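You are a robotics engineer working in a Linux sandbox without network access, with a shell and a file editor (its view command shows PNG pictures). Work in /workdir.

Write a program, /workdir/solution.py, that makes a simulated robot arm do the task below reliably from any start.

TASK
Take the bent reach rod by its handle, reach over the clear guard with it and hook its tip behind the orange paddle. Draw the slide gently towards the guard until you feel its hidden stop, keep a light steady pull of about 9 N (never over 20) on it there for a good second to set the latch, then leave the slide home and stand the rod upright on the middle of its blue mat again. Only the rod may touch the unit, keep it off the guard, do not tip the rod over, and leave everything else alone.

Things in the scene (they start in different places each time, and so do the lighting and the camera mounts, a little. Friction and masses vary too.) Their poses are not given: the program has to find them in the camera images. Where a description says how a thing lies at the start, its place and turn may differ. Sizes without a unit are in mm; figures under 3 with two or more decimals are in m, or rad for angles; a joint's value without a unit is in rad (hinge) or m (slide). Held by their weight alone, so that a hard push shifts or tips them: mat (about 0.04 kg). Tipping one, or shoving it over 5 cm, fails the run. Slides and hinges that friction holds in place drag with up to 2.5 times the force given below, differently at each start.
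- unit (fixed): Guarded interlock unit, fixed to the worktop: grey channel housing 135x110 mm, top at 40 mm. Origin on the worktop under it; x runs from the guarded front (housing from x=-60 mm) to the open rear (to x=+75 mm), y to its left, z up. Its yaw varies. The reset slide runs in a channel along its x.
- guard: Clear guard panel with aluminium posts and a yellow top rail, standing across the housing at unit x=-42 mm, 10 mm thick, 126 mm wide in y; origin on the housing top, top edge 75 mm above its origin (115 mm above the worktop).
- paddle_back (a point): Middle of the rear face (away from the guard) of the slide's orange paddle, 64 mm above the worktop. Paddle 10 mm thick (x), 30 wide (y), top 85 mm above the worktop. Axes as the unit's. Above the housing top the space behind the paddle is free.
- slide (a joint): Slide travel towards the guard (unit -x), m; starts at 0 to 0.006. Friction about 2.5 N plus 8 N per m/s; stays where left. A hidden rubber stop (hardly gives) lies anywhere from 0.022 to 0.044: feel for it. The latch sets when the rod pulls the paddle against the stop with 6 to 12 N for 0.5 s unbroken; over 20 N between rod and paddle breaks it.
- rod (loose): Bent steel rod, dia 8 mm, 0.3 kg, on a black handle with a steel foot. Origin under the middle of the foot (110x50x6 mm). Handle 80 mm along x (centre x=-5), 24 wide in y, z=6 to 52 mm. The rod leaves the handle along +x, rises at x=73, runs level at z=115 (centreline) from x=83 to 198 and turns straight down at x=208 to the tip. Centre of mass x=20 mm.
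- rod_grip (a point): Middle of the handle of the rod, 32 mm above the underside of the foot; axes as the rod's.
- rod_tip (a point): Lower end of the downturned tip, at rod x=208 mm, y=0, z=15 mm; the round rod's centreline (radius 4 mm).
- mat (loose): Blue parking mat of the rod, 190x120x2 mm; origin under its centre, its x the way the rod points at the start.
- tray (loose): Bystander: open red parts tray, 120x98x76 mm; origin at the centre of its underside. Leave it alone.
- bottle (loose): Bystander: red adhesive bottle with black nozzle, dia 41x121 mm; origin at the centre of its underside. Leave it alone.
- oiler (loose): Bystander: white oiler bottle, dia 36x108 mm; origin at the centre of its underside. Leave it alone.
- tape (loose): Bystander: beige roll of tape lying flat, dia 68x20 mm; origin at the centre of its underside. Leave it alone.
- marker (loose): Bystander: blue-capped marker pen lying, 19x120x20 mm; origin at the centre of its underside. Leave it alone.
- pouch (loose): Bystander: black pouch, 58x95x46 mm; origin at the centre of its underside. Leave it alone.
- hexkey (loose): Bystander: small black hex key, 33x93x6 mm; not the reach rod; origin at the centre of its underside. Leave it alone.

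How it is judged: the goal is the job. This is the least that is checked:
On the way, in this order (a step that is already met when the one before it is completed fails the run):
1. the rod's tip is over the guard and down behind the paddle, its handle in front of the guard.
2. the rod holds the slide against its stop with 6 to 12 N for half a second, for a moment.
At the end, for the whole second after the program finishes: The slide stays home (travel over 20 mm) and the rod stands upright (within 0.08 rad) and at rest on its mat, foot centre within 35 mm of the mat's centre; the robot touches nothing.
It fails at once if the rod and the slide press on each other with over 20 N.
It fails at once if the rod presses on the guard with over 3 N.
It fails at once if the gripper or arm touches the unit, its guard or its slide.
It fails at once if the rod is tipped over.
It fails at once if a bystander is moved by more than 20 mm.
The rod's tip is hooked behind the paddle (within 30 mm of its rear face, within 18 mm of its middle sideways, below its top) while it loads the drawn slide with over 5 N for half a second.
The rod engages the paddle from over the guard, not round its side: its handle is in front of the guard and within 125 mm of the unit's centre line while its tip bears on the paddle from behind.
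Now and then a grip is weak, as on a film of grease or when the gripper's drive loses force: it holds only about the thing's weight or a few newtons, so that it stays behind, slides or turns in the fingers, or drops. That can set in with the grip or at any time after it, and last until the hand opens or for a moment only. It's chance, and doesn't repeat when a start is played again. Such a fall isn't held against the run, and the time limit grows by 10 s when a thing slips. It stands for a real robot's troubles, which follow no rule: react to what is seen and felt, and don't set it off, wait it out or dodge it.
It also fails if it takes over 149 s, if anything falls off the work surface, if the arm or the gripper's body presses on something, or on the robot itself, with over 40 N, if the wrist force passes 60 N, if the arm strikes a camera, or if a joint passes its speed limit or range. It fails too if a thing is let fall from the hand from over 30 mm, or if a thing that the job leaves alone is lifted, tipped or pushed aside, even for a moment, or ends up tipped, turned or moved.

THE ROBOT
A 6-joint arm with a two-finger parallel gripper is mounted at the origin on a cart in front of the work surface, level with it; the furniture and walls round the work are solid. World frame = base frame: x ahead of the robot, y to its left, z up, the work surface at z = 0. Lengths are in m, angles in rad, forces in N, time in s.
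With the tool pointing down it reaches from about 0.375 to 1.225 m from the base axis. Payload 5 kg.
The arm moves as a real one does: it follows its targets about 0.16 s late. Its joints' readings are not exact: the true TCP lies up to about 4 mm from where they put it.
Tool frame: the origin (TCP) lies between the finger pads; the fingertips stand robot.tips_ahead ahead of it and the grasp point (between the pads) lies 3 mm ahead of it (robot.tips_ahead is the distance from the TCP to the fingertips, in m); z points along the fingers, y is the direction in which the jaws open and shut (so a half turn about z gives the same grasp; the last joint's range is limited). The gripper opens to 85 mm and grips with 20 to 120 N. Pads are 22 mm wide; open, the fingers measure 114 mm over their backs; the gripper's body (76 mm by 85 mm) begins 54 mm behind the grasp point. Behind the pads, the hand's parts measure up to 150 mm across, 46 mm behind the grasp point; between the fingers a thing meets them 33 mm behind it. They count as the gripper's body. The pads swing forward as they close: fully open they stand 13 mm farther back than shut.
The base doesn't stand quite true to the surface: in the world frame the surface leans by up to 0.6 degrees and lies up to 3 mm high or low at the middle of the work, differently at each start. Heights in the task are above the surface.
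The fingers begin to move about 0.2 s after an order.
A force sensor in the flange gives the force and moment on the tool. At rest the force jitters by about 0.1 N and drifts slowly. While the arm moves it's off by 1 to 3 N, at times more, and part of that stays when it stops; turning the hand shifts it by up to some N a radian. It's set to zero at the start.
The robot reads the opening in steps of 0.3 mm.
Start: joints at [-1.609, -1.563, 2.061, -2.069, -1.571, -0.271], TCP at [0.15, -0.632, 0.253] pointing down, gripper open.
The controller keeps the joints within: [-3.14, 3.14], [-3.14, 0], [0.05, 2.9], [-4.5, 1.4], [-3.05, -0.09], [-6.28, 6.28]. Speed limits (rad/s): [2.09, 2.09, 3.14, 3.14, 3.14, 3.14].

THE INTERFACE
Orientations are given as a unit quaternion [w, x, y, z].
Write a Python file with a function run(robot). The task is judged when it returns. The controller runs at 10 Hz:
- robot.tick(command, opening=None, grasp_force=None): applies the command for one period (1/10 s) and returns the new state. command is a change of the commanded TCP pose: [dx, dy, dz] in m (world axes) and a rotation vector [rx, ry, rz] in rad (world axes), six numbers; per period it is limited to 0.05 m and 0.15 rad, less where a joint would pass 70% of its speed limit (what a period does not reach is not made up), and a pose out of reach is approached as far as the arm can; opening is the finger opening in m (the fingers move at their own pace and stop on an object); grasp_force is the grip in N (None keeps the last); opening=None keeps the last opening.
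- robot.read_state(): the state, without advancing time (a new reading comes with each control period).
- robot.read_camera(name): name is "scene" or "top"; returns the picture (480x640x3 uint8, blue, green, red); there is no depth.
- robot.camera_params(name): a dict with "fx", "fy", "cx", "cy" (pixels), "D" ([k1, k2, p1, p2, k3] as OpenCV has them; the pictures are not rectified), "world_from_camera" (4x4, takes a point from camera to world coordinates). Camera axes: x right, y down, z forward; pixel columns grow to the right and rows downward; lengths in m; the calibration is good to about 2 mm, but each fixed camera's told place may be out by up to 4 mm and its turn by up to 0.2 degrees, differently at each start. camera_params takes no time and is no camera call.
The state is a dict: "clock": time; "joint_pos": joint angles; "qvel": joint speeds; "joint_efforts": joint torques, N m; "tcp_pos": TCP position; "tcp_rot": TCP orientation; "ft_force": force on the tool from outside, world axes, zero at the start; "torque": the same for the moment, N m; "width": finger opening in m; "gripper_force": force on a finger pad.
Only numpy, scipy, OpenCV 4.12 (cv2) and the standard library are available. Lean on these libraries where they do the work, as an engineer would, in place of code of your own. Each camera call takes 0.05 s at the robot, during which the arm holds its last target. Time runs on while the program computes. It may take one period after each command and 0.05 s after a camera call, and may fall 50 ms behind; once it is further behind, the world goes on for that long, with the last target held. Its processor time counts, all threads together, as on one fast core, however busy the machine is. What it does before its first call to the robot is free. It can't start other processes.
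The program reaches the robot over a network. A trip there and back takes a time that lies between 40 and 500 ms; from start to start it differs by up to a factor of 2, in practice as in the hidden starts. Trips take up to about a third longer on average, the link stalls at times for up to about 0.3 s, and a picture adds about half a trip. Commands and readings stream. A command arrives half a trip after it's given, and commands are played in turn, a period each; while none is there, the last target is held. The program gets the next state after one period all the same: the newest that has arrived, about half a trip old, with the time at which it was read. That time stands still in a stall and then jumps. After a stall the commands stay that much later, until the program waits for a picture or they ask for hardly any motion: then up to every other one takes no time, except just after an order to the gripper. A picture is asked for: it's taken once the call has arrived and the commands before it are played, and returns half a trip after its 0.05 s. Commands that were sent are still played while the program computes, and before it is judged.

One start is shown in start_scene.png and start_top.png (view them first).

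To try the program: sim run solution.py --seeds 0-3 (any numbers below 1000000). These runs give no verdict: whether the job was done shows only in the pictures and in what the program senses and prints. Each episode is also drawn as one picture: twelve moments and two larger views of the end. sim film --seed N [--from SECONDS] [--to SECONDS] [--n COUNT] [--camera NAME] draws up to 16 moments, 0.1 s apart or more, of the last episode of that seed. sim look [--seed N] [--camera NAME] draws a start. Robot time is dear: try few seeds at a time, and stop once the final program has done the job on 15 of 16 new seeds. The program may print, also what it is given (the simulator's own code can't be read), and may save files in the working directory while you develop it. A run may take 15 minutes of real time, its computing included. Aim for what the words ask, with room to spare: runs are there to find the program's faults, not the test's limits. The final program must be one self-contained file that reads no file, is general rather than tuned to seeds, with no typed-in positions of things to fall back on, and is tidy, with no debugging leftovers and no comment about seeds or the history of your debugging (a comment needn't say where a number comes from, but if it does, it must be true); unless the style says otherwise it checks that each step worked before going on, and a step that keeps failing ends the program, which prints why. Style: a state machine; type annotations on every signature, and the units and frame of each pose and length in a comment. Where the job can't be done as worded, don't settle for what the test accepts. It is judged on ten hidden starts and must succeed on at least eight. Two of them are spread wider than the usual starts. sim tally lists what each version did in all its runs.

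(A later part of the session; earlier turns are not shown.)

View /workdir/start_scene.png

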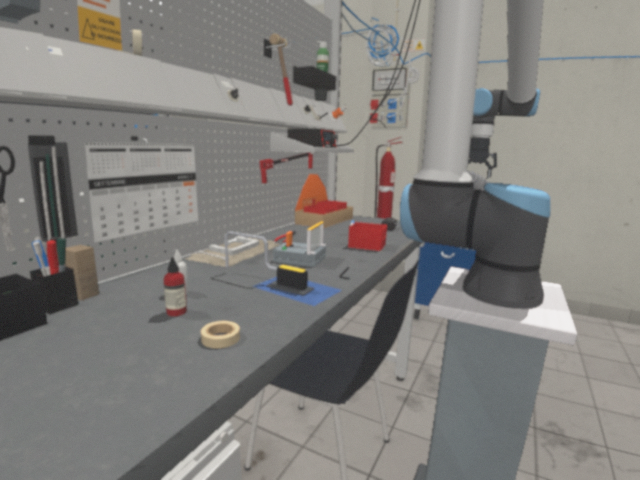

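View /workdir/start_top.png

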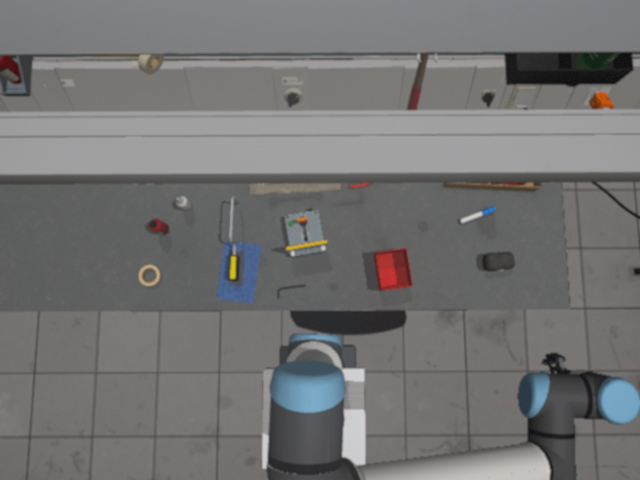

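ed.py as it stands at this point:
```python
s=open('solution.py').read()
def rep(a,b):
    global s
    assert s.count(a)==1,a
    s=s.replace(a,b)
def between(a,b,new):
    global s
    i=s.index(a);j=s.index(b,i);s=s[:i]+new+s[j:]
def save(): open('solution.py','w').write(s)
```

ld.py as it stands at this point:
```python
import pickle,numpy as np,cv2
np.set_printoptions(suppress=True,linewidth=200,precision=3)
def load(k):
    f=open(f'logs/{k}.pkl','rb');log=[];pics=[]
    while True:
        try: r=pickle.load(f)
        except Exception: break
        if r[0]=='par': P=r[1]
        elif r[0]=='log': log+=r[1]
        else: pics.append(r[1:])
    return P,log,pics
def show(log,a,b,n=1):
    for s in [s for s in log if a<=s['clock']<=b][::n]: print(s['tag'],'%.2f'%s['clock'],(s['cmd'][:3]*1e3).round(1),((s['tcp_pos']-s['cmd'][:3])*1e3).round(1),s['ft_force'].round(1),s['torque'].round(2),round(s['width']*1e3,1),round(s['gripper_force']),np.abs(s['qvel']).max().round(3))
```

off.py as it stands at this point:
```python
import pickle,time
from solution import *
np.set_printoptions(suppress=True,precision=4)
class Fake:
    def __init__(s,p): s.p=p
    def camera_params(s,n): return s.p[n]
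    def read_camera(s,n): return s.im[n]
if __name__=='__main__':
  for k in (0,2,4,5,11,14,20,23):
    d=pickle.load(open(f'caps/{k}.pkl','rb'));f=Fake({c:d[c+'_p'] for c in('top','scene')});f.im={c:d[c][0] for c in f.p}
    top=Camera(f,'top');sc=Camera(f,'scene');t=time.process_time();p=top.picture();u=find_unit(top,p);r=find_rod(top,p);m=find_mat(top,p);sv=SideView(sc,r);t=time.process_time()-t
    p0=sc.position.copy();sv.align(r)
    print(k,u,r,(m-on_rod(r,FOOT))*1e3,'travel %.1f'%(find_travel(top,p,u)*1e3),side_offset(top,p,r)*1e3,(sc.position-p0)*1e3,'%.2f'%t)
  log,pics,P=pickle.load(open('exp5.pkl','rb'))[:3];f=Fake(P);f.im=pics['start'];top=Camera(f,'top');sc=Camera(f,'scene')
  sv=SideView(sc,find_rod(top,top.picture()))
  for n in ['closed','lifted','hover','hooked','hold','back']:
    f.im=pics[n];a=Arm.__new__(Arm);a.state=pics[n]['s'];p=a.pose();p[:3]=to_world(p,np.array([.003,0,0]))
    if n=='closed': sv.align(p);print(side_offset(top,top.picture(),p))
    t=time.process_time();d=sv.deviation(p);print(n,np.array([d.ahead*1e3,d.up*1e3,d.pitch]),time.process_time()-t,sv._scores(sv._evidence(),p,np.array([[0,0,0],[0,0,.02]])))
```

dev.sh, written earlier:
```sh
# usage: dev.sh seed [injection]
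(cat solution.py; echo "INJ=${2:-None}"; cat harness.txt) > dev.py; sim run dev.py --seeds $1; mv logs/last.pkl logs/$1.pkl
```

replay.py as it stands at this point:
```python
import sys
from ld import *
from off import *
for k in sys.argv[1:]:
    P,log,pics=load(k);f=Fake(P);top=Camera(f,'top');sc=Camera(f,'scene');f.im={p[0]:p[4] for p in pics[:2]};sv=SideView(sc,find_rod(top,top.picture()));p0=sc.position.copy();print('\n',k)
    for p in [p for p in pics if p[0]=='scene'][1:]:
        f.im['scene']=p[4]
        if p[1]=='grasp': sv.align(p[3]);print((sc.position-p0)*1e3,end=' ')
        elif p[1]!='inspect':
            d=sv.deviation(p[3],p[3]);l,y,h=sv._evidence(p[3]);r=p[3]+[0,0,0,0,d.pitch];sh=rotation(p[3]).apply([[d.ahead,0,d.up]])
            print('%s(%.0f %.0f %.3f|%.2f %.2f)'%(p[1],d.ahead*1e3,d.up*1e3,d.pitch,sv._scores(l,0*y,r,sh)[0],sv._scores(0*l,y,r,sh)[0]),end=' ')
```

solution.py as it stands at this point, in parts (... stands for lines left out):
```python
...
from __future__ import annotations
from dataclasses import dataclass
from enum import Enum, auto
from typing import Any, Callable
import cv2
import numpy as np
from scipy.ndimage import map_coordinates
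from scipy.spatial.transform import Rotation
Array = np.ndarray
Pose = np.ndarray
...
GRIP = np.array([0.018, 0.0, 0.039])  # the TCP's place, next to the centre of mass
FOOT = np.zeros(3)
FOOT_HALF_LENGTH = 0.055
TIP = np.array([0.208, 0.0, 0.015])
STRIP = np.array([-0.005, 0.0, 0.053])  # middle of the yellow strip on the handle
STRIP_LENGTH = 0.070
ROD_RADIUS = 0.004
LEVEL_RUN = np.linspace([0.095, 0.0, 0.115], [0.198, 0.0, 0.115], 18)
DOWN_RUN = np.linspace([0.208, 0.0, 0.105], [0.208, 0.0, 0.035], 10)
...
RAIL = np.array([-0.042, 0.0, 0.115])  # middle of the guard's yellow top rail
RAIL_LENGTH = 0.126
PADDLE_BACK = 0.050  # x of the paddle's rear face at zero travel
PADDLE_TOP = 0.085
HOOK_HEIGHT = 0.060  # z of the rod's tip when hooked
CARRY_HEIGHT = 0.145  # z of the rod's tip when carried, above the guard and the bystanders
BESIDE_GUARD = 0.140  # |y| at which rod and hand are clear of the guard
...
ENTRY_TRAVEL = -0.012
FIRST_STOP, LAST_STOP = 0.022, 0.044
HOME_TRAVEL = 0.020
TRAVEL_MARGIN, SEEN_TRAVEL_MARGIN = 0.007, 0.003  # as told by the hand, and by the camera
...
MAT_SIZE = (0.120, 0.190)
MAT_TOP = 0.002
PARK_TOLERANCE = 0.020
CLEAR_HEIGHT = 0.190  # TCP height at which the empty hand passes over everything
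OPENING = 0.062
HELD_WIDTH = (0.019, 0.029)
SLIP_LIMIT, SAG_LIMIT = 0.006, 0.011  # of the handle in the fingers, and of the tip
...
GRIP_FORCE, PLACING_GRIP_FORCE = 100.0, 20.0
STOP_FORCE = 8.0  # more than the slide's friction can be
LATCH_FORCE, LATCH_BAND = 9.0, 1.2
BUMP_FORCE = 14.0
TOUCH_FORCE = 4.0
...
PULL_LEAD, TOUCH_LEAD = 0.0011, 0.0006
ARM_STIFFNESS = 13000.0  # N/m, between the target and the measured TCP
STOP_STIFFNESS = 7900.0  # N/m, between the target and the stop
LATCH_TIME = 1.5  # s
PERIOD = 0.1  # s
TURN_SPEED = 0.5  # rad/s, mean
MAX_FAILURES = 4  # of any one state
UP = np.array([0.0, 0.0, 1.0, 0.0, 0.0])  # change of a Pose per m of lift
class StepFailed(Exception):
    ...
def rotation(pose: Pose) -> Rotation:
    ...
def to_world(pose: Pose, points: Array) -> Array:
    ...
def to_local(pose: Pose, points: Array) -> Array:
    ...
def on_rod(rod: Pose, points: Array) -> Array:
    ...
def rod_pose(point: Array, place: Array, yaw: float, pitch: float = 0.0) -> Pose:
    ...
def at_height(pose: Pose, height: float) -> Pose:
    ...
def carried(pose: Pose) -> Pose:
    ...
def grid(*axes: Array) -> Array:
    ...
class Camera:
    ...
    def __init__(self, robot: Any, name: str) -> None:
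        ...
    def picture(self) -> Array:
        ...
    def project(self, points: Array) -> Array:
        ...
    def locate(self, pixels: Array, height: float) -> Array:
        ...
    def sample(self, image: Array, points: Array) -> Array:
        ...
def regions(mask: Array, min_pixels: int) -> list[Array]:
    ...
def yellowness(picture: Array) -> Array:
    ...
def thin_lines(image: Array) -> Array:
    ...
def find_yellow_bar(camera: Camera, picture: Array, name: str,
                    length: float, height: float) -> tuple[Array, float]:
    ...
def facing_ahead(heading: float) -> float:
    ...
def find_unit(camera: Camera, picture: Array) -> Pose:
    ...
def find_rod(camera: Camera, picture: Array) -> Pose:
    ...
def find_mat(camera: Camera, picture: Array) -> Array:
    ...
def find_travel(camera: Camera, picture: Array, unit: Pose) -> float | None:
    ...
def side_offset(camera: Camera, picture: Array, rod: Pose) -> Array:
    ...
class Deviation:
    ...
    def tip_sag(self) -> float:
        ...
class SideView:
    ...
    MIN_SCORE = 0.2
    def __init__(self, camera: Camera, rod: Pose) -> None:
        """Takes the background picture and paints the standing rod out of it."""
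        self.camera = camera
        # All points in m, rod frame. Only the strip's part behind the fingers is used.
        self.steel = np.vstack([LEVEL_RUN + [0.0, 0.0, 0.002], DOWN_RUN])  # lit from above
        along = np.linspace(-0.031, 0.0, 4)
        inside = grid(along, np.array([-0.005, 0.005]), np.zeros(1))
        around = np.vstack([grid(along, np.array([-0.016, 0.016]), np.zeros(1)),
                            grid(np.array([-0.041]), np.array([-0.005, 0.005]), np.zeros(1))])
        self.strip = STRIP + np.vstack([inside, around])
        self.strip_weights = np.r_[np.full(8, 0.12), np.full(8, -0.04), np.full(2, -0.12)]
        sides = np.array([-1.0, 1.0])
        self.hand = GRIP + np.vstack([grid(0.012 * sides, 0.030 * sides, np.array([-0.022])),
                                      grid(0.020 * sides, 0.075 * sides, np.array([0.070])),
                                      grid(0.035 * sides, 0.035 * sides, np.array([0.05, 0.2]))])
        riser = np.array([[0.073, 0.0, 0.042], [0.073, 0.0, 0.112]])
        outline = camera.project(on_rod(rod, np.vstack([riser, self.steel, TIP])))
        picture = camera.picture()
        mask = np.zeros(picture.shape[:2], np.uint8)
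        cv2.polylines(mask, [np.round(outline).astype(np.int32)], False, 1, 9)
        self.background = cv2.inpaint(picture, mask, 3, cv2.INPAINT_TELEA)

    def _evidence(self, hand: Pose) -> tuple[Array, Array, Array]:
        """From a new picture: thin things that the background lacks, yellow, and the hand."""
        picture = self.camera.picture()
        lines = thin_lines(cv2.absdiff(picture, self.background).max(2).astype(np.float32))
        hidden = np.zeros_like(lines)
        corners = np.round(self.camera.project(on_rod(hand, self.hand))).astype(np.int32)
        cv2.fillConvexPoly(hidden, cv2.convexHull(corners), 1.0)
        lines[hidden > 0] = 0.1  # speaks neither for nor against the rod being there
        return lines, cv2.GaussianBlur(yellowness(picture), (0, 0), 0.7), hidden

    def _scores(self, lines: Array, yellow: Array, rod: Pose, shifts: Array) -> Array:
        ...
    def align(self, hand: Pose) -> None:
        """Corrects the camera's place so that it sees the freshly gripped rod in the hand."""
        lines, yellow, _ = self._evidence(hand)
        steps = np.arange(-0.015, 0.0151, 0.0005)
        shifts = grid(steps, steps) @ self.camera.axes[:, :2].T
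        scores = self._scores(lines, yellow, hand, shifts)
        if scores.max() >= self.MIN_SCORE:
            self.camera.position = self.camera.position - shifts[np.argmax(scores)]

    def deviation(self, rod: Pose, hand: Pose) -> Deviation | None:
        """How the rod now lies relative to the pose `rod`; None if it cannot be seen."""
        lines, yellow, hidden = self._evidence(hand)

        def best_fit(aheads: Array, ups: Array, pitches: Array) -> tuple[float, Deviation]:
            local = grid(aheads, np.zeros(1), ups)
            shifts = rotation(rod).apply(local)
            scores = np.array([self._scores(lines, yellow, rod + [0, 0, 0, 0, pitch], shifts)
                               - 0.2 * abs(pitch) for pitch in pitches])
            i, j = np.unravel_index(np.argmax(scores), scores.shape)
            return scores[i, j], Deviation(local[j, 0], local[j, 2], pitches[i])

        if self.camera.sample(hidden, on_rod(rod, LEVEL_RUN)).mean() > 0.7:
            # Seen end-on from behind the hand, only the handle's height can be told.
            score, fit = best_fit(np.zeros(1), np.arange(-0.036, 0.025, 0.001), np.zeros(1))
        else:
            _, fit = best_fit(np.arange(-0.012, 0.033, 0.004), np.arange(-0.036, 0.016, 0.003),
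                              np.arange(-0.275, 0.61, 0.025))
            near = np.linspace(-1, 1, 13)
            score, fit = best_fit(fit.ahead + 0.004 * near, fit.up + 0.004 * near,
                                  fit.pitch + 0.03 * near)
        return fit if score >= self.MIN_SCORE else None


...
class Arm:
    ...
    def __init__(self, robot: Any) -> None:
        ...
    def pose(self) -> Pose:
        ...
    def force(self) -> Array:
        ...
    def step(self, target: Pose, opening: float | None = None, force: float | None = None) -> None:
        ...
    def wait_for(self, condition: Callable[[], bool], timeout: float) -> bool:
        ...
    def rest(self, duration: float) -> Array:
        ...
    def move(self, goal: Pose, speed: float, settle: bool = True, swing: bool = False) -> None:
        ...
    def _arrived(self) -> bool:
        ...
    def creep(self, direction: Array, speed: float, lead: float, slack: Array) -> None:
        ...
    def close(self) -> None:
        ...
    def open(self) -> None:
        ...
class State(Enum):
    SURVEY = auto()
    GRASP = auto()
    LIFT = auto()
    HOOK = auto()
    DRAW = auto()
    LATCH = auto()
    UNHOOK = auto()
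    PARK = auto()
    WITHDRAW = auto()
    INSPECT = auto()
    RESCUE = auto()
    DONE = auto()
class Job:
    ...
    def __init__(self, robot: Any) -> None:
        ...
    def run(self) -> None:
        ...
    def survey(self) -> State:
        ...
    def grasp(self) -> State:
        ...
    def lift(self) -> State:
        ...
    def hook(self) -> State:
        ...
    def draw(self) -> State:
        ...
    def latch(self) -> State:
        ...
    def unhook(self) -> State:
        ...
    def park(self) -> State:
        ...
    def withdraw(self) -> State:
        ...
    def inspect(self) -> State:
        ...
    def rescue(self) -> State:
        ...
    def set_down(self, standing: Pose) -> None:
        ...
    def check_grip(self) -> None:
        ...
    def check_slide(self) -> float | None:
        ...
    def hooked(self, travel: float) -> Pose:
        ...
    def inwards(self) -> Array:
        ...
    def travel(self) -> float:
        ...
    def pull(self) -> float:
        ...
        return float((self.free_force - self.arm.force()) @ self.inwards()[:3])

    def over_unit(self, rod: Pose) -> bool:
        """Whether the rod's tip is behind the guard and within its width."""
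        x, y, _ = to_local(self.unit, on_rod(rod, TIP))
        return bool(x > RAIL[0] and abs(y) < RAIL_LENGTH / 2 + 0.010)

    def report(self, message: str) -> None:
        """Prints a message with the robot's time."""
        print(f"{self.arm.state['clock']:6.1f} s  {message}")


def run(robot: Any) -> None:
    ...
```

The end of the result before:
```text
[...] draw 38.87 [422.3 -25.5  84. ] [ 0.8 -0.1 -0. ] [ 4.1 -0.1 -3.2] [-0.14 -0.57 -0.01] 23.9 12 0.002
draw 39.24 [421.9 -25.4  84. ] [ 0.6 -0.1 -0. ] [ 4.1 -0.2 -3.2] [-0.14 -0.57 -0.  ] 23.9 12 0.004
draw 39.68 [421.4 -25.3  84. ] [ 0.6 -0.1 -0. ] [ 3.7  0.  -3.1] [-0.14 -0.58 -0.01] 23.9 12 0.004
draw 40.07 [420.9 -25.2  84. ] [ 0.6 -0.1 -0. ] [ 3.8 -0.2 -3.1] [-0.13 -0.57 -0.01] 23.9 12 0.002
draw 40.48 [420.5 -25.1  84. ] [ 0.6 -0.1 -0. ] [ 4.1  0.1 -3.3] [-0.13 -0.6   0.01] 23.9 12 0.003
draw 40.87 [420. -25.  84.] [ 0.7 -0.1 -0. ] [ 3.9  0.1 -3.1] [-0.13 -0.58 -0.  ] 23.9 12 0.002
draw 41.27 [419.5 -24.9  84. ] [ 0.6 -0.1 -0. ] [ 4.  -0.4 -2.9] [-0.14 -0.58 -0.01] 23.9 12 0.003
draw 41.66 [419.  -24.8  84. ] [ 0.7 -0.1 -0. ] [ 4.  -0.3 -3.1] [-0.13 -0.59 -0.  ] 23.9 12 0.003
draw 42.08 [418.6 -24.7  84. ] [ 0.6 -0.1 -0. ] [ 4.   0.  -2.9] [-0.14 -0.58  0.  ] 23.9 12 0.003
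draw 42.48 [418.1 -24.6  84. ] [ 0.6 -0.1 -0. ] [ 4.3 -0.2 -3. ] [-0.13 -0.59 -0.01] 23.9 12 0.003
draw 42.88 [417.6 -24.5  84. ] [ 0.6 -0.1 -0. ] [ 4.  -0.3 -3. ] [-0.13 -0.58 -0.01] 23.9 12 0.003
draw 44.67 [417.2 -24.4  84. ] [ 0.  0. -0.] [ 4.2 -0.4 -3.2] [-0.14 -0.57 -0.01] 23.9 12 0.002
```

```bash
cd /workdir; grep -q "def on_mat" solution.py || python3 - <<'E'
from ed import *
rep('''    def report(self''','''    def on_mat(self, rod: Pose) -> bool:
        """Whether the rod's handle is over the mat."""
        return bool(np.linalg.norm((rod - self.parked)[:2]) < MAT_SIZE[0] / 3)

    def report(self''')
save()
E
cat > ev.py <<'E'
import sys
from ld import *
from off import *
P,log,pics=load(sys.argv[1]);f=Fake(P);top=Camera(f,'top');sc=Camera(f,'scene');f.im={p[0]:p[4] for p in pics[:2]};sv=SideView(sc,find_rod(top,top.picture()))
S=[p for p in pics if p[0]=='scene'];o=[]
for i in map(int,sys.argv[2:]):
    p=S[i];h=p[3] if i else S[1][3];f.im['scene']=p[4];e=sv._evidence(h);c=sc.project(on_rod(h,np.array([.08,0,.06]))).astype(int)
    o.append(np.vstack([cv2.resize(x[c[1]-50:c[1]+50,c[0]-50:c[0]+50],None,fx=5,fy=5,interpolation=cv2.INTER_CUBIC) for x in (sc.picture(),(np.dstack([e[0],e[0],e[1]])*255).astype('u1'))]))
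cv2.imwrite('z.png',np.hstack(o))
E
python3 ev.py 11 0 2 -2 -1; python3 -c "
from ld import *
P,log,pics=load(11);show(log,55,63,5)"
```

View /workdir/z.png

```text
unhook 55.09 [423.1 -25.6  88.9] [-3.2  0.7 -5. ] [ 0.8  0.2 -2.8] [ 0.    0.03 -0.  ] 23.9 12 0.042
unhook 55.58 [423.1 -25.6 131.6] [ -0.3   0.1 -40.8] [ 1.1  0.1 -2.8] [-0.    0.04  0.  ] 23.9 12 0.164
unhook 56.09 [423.1 -25.6 167.8] [ -0.1   0.  -33.6] [ 2.1  0.4 -2.2] [-0.    0.05  0.01] 23.9 12 0.296
unhook 56.58 [423.1 -25.6 169. ] [-0.1  0.1 -1.9] [ 1.   0.4 -2.2] [0.   0.04 0.01] 23.9 12 0.059
park 57.76 [423.3 -27.5 169. ] [-0.5  2.  -0.2] [ 1.4  0.4 -2.6] [0.02 0.05 0.  ] 23.9 12 0.001
park 58.26 [431.8 -88.2 169. ] [-8.4 58.3 -0.3] [ 0.8  1.9 -2.4] [0.1  0.05 0.01] 23.9 12 0.121
park 58.75 [ 447.1 -197.7  169. ] [-14.8 106.5  -0.2] [ 2.4  0.8 -2.7] [0.06 0.06 0.01] 23.9 12 0.451
park 59.25 [ 459.4 -285.2  169. ] [-11.7  85.5  -0.1] [-0.4  2.6 -1. ] [-0.04  0.04  0.  ] 23.9 12 0.413
park 59.74 [ 461.7 -301.9  162.2] [-2.7 19.5  6.7] [ 0.2  0.4 -2.1] [-0.08  0.04  0.  ] 23.9 12 0.18
park 60.27 [ 461.7 -301.9  108.1] [-0.   0.1 51.9] [ 1.9  1.3 -2.1] [-0.01  0.04  0.01] 23.9 12 0.163
park 60.74 [ 461.7 -301.9   83. ] [-0.1  0.1 26.7] [ 1.9  1.6 -3.1] [-0.    0.05  0.01] 23.9 12 0.274
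park 61.25 [ 461.7 -301.9   83. ] [-0.2  0.2 -0. ] [ 1.1  0.4 -2.2] [-0.01  0.04  0.01] 23.9 12 0.009
```

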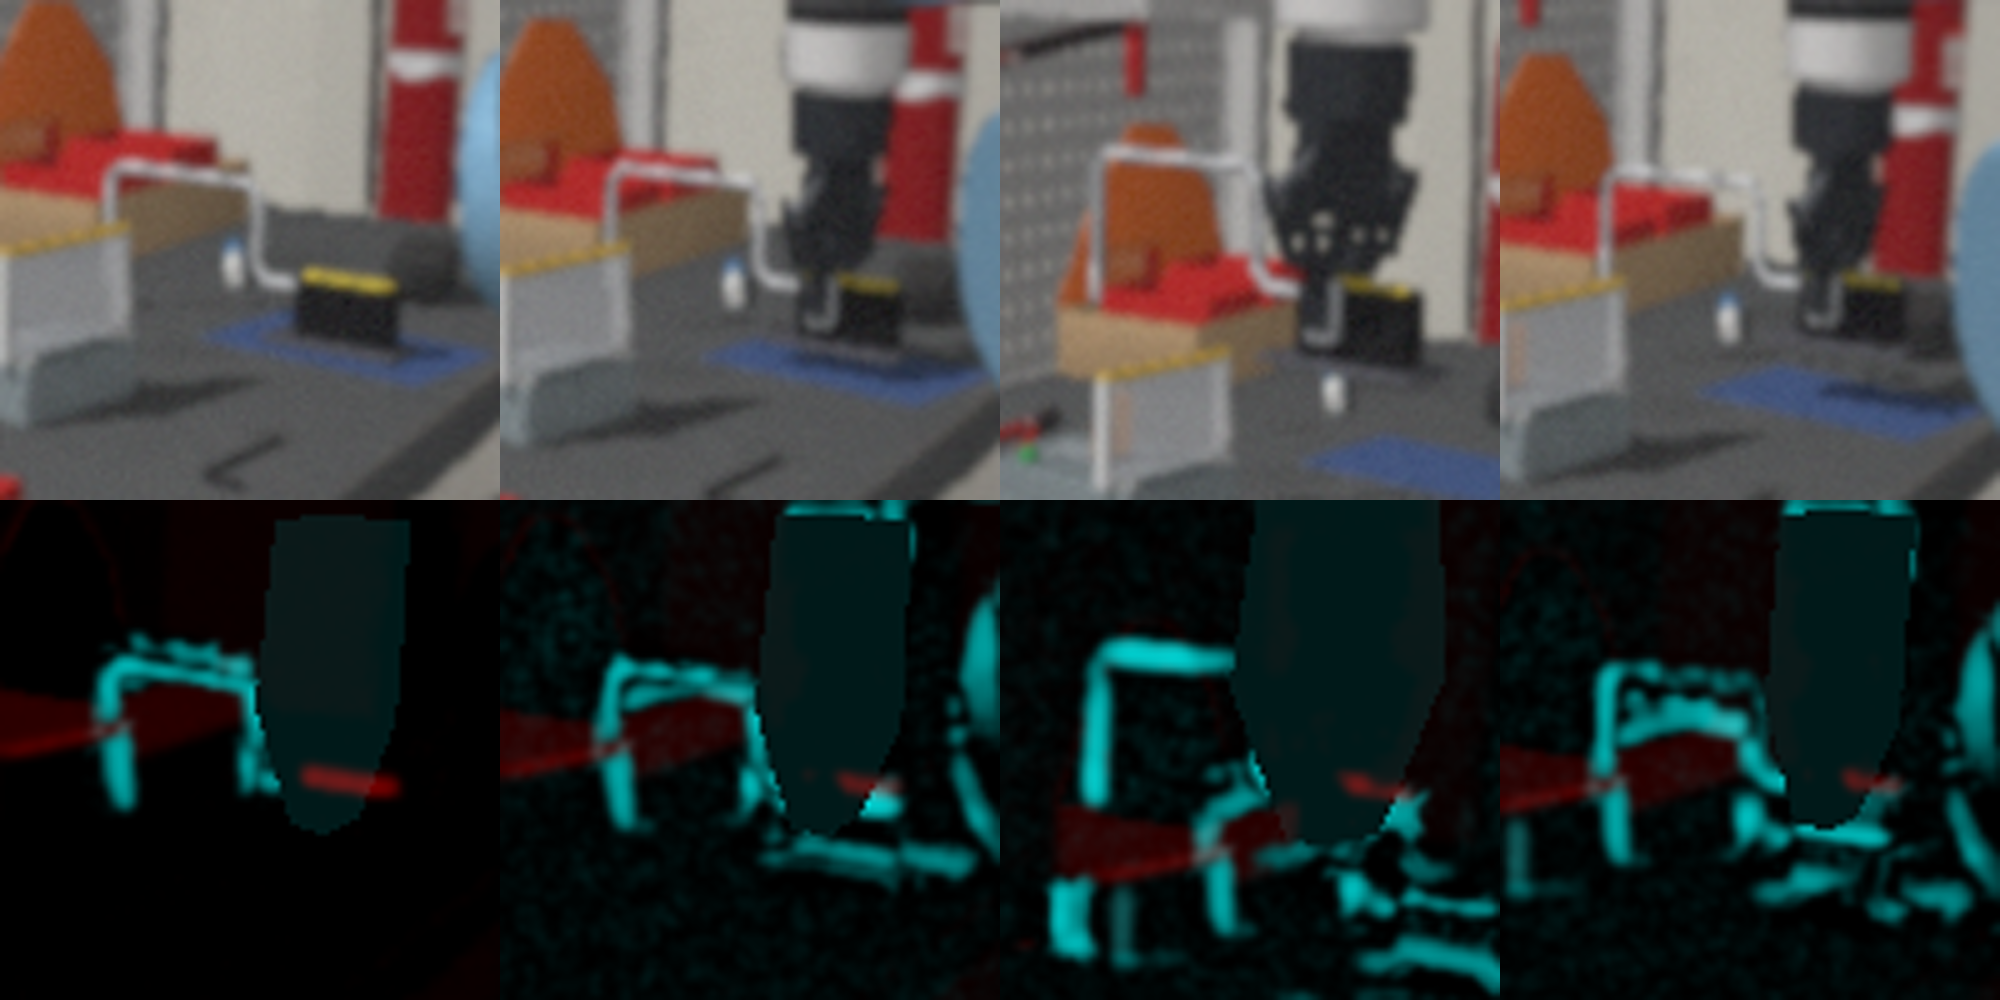

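```bash
cd /workdir; python3 - <<'E'
from ed import *
rep('''        picture = camera.picture()
        mask = np.zeros(picture.shape[:2], np.uint8)''','''        self.first = camera.picture()
        mask = np.zeros(self.first.shape[:2], np.uint8)''')
rep('self.background = cv2.inpaint(picture,','self.without_rod = cv2.inpaint(self.first,')
between('    def _evidence','        hidden = np.zeros_like','''    def _evidence(self, hand: Pose, backgrounds: list[Array]) -> tuple[Array, Array, Array]:
        """From a new picture: thin things that all backgrounds lack, yellow, and the hand."""
        picture = self.camera.picture()
        change = np.min([cv2.absdiff(picture, other).max(2) for other in backgrounds], 0)
        lines = thin_lines(change.astype(np.float32))
''')
rep('_ = self._evidence(hand)','_ = self._evidence(hand, [self.without_rod])')
rep('hidden = self._evidence(hand)','hidden = self._evidence(hand, [self.first, self.without_rod])')
save()
E
sed -i 's/sv._evidence(p\[3\])/sv._evidence(p[3],[sv.first,sv.without_rod])/' replay.py; sed -i 's/sv._evidence(h)/sv._evidence(h,[sv.first,sv.without_rod])/' ev.py
cat > margin.py <<'E'
import sys
from ld import *
from off import *
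for k in sys.argv[1:]:
    P,log,pics=load(k);f=Fake(P);top=Camera(f,'top');sc=Camera(f,'scene');f.im={p[0]:p[4] for p in pics[:2]};sv=SideView(sc,find_rod(top,top.picture()));print('\n',k,end=' ')
    for p in [p for p in pics if p[0]=='scene'][1:]:
        f.im['scene']=p[4];r=p[3]
        if p[1]=='grasp': sv.align(r)
        elif p[1] not in('inspect',):
            l,y,h=sv._evidence(r,[sv.first,sv.without_rod]);loc=grid(np.arange(-.012,.033,.004),np.zeros(1),np.arange(-.036,.016,.003));ps=np.arange(-.275,.61,.025)
            S=np.array([sv._scores(l,y,r+[0,0,0,0,q],rotation(r).apply(loc))-.2*abs(q) for q in ps]);bad=(abs(loc[:,2])[None]>.0061)|(abs(.19*ps[:,None]-loc[:,2])>.011)
            print('%s %.2f/%.2f%s'%(p[1][0],S[~bad].max(),S[bad].max(),'E' if sc.sample(h,on_rod(r,LEVEL_RUN)).mean()>.7 else ''),end=' ')
E
python3 margin.py 2 4 11 14 20 23; echo; sh dev.sh 0 "('draw',0.5,0.02395,999)"
```

```text

 2 l 0.50/0.50E h 0.74/0.54 h 0.80/0.60 d 0.84/0.67 d 0.87/0.69 d 0.82/0.67 l 0.83/0.68 u 0.77/0.57 p 0.50/0.49E 
 4 l 0.60/0.43 h 0.51/0.31 h 0.61/0.39 d 0.64/0.43 d 0.64/0.43 d 0.64/0.43 d 0.61/0.42 d 0.58/0.39 l 0.60/0.41 u 0.56/0.36 p 0.75/0.57 
 11 l 0.57/0.46 h 0.76/0.55 h 0.85/0.61 d 0.94/0.72 d 0.90/0.68 d 0.90/0.69 d 0.86/0.67 l 0.86/0.67 u 0.87/0.66 p 0.54/0.47 
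 14 l 0.59/0.43 h 0.35/0.27 h 0.44/0.35 d 0.48/0.35 d 0.46/0.34 l 0.53/0.56 r 0.53/0.55 l 0.58/0.48 h 0.38/0.34 h 0.39/0.33 d 0.40/0.37 d 0.40/0.35 d 0.38/0.33 l 0.41/0.34 u 0.45/0.35 p 0.70/0.59 
 20 l 0.59/0.49 h 0.61/0.45 h 0.85/0.71 d 0.87/0.74 d 0.87/0.74 d 0.85/0.72 d 0.84/0.71 l 0.85/0.73 u 0.65/0.52 p 0.54/0.46 
 23 l 0.73/0.56 h 0.77/0.51 h 0.78/0.51 d 0.79/0.51 d 0.79/0.50 d 0.76/0.48 l 0.77/0.51 u 0.75/0.48 p 0.67/0.53 
seed 0: ran (113.71 s, 0.35 s of it while the program computed)
  peaks (forces smoothed over 0.04 s; joint_speed as a share of its limit): {'wrist_N': 13.99, 'joint_speed': 0.45}
  printed:
    
    [survey 0.0] [ 0.604  0.034  0.    -0.217  0.   ] [ 0.482  0.367  0.041 -0.536  0.   ]travel0 5.0
    [grasp 0.0] top [-1.788 -3.009  0.   ] scene [ 5.68   3.218 -0.794]
    [lift 10.8] (0 0 0.000) 
    [hook 15.4] (-1 1 0.000) (-3 0 -0.005) 
    [draw 21.9]    INJECT 22.4083
    (-1 1 0.000) lag-1.2 (-1 1 0.000) lag-1.0 (4 -1 -0.010) lag4.9 (10 -3 -0.025) lag11.0   48.8 s  DRAW failed: the paddle has stayed 11 mm behind the hand
    
    [rescue 48.8] (8 -4 -0.020) 
    [park 54.9] (0 -3 0.000) 
    [withdraw 60.3] 
    [inspect 64.4] [ 0.491  0.363  0.041 -0.576  0.   ]
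    [grasp 64.4] top [-1.788 -3.009  0.   ] scene [ 5.68   3.218 -0.794]
    [lift 71.0] (0 0 0.000) 
    [hook 74.8] (-1 1 0.000) (-3 0 0.000) 
    [draw 81.7] (-1 1 0.000) lag-7.0 contact<23.8 median 0.2 max 8.7
    [latch 89.8] (0 1 0.000) lag-0.8   94.3 s  held 8.7 N on the stop at 24.1 mm
    contact<24.1 median 5.7 max 10.3
    [unhook 94.3] (0 1 0.000) 
    [park 98.2] (0 0 0.000) 
    [withdraw 107.5] 
    [inspect 111.6]  111.6 s  done: slide home at 26.0 mm, rod upright 1.2 mm from the mat's middle
    [ 0.481  0.369  0.041 -0.576  0.   ]
seed 0 drawn, picture: /workdir/pics/film_21_0.png
1 run
```

```bash
cd /workdir; (cat solution.py; cat <<'E'
def run(robot):
    a=Arm(robot);a.move(np.array([.40,0,.2,0,0]),.28,swing=True);a.move(np.array([.39,0,.084,0,0]),.1)
    for i in range(6):
        a.move(a.target-[.01,0,0,0,0],.02,settle=False);a.rest(.8);print(a.target[:3].round(4),a.pose().round(4),a.state['joint_pos'].round(2),a.force().round(1))
E
) > reach.py; sim run reach.py --seeds 20; sh dev.sh 7 "('hook',1.0,0.035,0.5)"; sh dev.sh 9 "('unhook',2.0,0.035,0.5)"
```

```text
seed 20: ran (16.18 s)
  peaks (forces smoothed over 0.04 s; joint_speed as a share of its limit): {'wrist_N': 2.43, 'joint_speed': 0.27}
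  printed:
    [0.38  0.    0.084] [ 0.3801  0.      0.084  -0.      0.    ] [-0.48 -1.85  2.67 -2.39 -1.57 -0.48] [-2.8 -3.6  0.1]
    [0.37  0.    0.084] [ 0.37   0.     0.084 -0.     0.   ] [-0.49 -1.88  2.69 -2.38 -1.57 -0.49] [-2.6 -3.7 -0.2]
    [0.36  0.    0.084] [ 0.3601 -0.      0.084  -0.     -0.    ] [-0.5  -1.91  2.71 -2.36 -1.57 -0.5 ] [-3.  -3.5 -0.1]
    [0.35  0.    0.084] [ 0.3501  0.      0.084  -0.     -0.    ] [-0.52 -1.95  2.72 -2.35 -1.57 -0.52] [-2.7 -3.7  0.2]
    [0.34  0.    0.084] [ 3.401e-01  0.000e+00  8.400e-02 -0.000e+00  1.000e-04] [-0.54 -1.98  2.73 -2.33 -1.57 -0.54] [-2.9 -3.6 -0.1]
    [0.33  0.    0.084] [ 0.3301  0.      0.084  -0.      0.    ] [-0.56 -2.01  2.75 -2.31 -1.57 -0.56] [-2.4 -3.2 -0.1]
seed 20 drawn, picture: /workdir/pics/film_22_20.png
1 run
seed 7: stopped at 18.65 s: the program stopped with an error, or used up its computing time (18.65 s, 0.05 s of it while the program computed)
  peaks (forces smoothed over 0.04 s; joint_speed as a share of its limit): {'wrist_N': 7.93, 'joint_speed': 0.26}
  printed:
    Traceback (most recent call last):
      File "/workdir/dev.py", line 778, in run
        job.run();spy.flush()
        ~~~~~~~^^
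      File "/workdir/dev.py", line 489, in run
        state = getattr(self, state.name.lower())()
      File "/workdir/dev.py", line 755, in g
        spy.tag=n;spy.t0=job.arm.state['clock'];print('\n[%s %.1f]'%(n,spy.t0),end=' ');i=len(spy.log);r=f()
                                                                                                         ~^^
      File "/workdir/dev.py", line 539, in hook
        self.check_grip()
        ~~~~~~~~~~~~~~~^^
      File "/workdir/dev.py", line 676, in check_grip
        seen = self.side_view.deviation(self.arm.target, self.arm.target)
      File "/workdir/dev.py", line 771, in dev
        d=dv(s,*r);print('(%.0f %.0f %.3f)'%(d.ahead*1e3,d.up*1e3,d.pitch),end=' ');return d
                                             ^^^^^^^
    AttributeError: 'NoneType' object has no attribute 'ahead'
    
    [survey 0.0] [ 0.613 -0.041  0.    -0.121  0.   ] [ 0.491 -0.215  0.041 -0.135  0.   ]travel0 3.3
    [grasp 0.0] top [0.27  1.982 0.   ] scene [5.226 1.723 4.997]
    [lift 9.9] (-1 -2 -0.020) 
    [hook 15.3]    INJECT 16.35
seed 7 drawn, picture: /workdir/pics/film_23_7.png
1 run
seed 9: ran (96.98 s)
  peaks (forces smoothed over 0.04 s; joint_speed as a share of its limit): {'wrist_N': 14.78, 'joint_speed': 0.38}
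  printed:
    
    [survey 0.0] [0.582 0.031 0.    0.12  0.   ] [ 0.458  0.31   0.041 -0.268  0.   ]travel0 4.3
    [grasp 0.0] top [-0.662 -2.411  0.   ] scene [4.493 1.122 4.879]
    [lift 10.5] (-1 -1 -0.010) 
    [hook 15.1] (-3 -1 -0.015) (-5 -1 -0.010) 
    [draw 21.6] (-5 -1 -0.005) lag-2.5 (-4 0 -0.005) lag-2.6 contact<2.2 median 3.3 max 8.8
    [latch 34.8] (-4 0 0.000) lag-1.8   39.3 s  held 9.2 N on the stop at 26.0 mm
    contact<26.0 median 5.5 max 12.2
    [unhook 39.3]    INJECT 41.2917
      42.6 s  UNHOOK failed: the rod has left the fingers
    
    [withdraw 42.6] 
    [inspect 46.0] (-5 3 0.000) [0.445 0.014 0.044 0.1   0.   ]
    [grasp 46.0] top [-0.662 -2.411  0.   ] scene [9.882 3.764 5.355]
    [lift 54.9] (1 -15 0.000)   56.7 s  LIFT failed: the rod slipped 15 mm down in the fingers and turned 0.00 rad
    
    [rescue 56.7] (1 -15 0.000) 
    [withdraw 60.8] 
    [inspect 64.6] (1 4 0.005) [0.447 0.011 0.045 0.113 0.005]
    [grasp 64.6] top [-0.662 -2.411  0.   ] scene [9.882 3.764 5.355]
    [lift 72.9] (1 -1 0.000) 
    [park 76.7] (11 -2 0.000) 
    [withdraw 90.7] 
    [inspect 94.8]   94.8 s  done: slide home at 28.8 mm, rod upright 2.8 mm from the mat's middle
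    [ 0.454  0.313  0.041 -0.266  0.   ]
seed 9 drawn, picture: /workdir/pics/film_24_9.png
1 run
```

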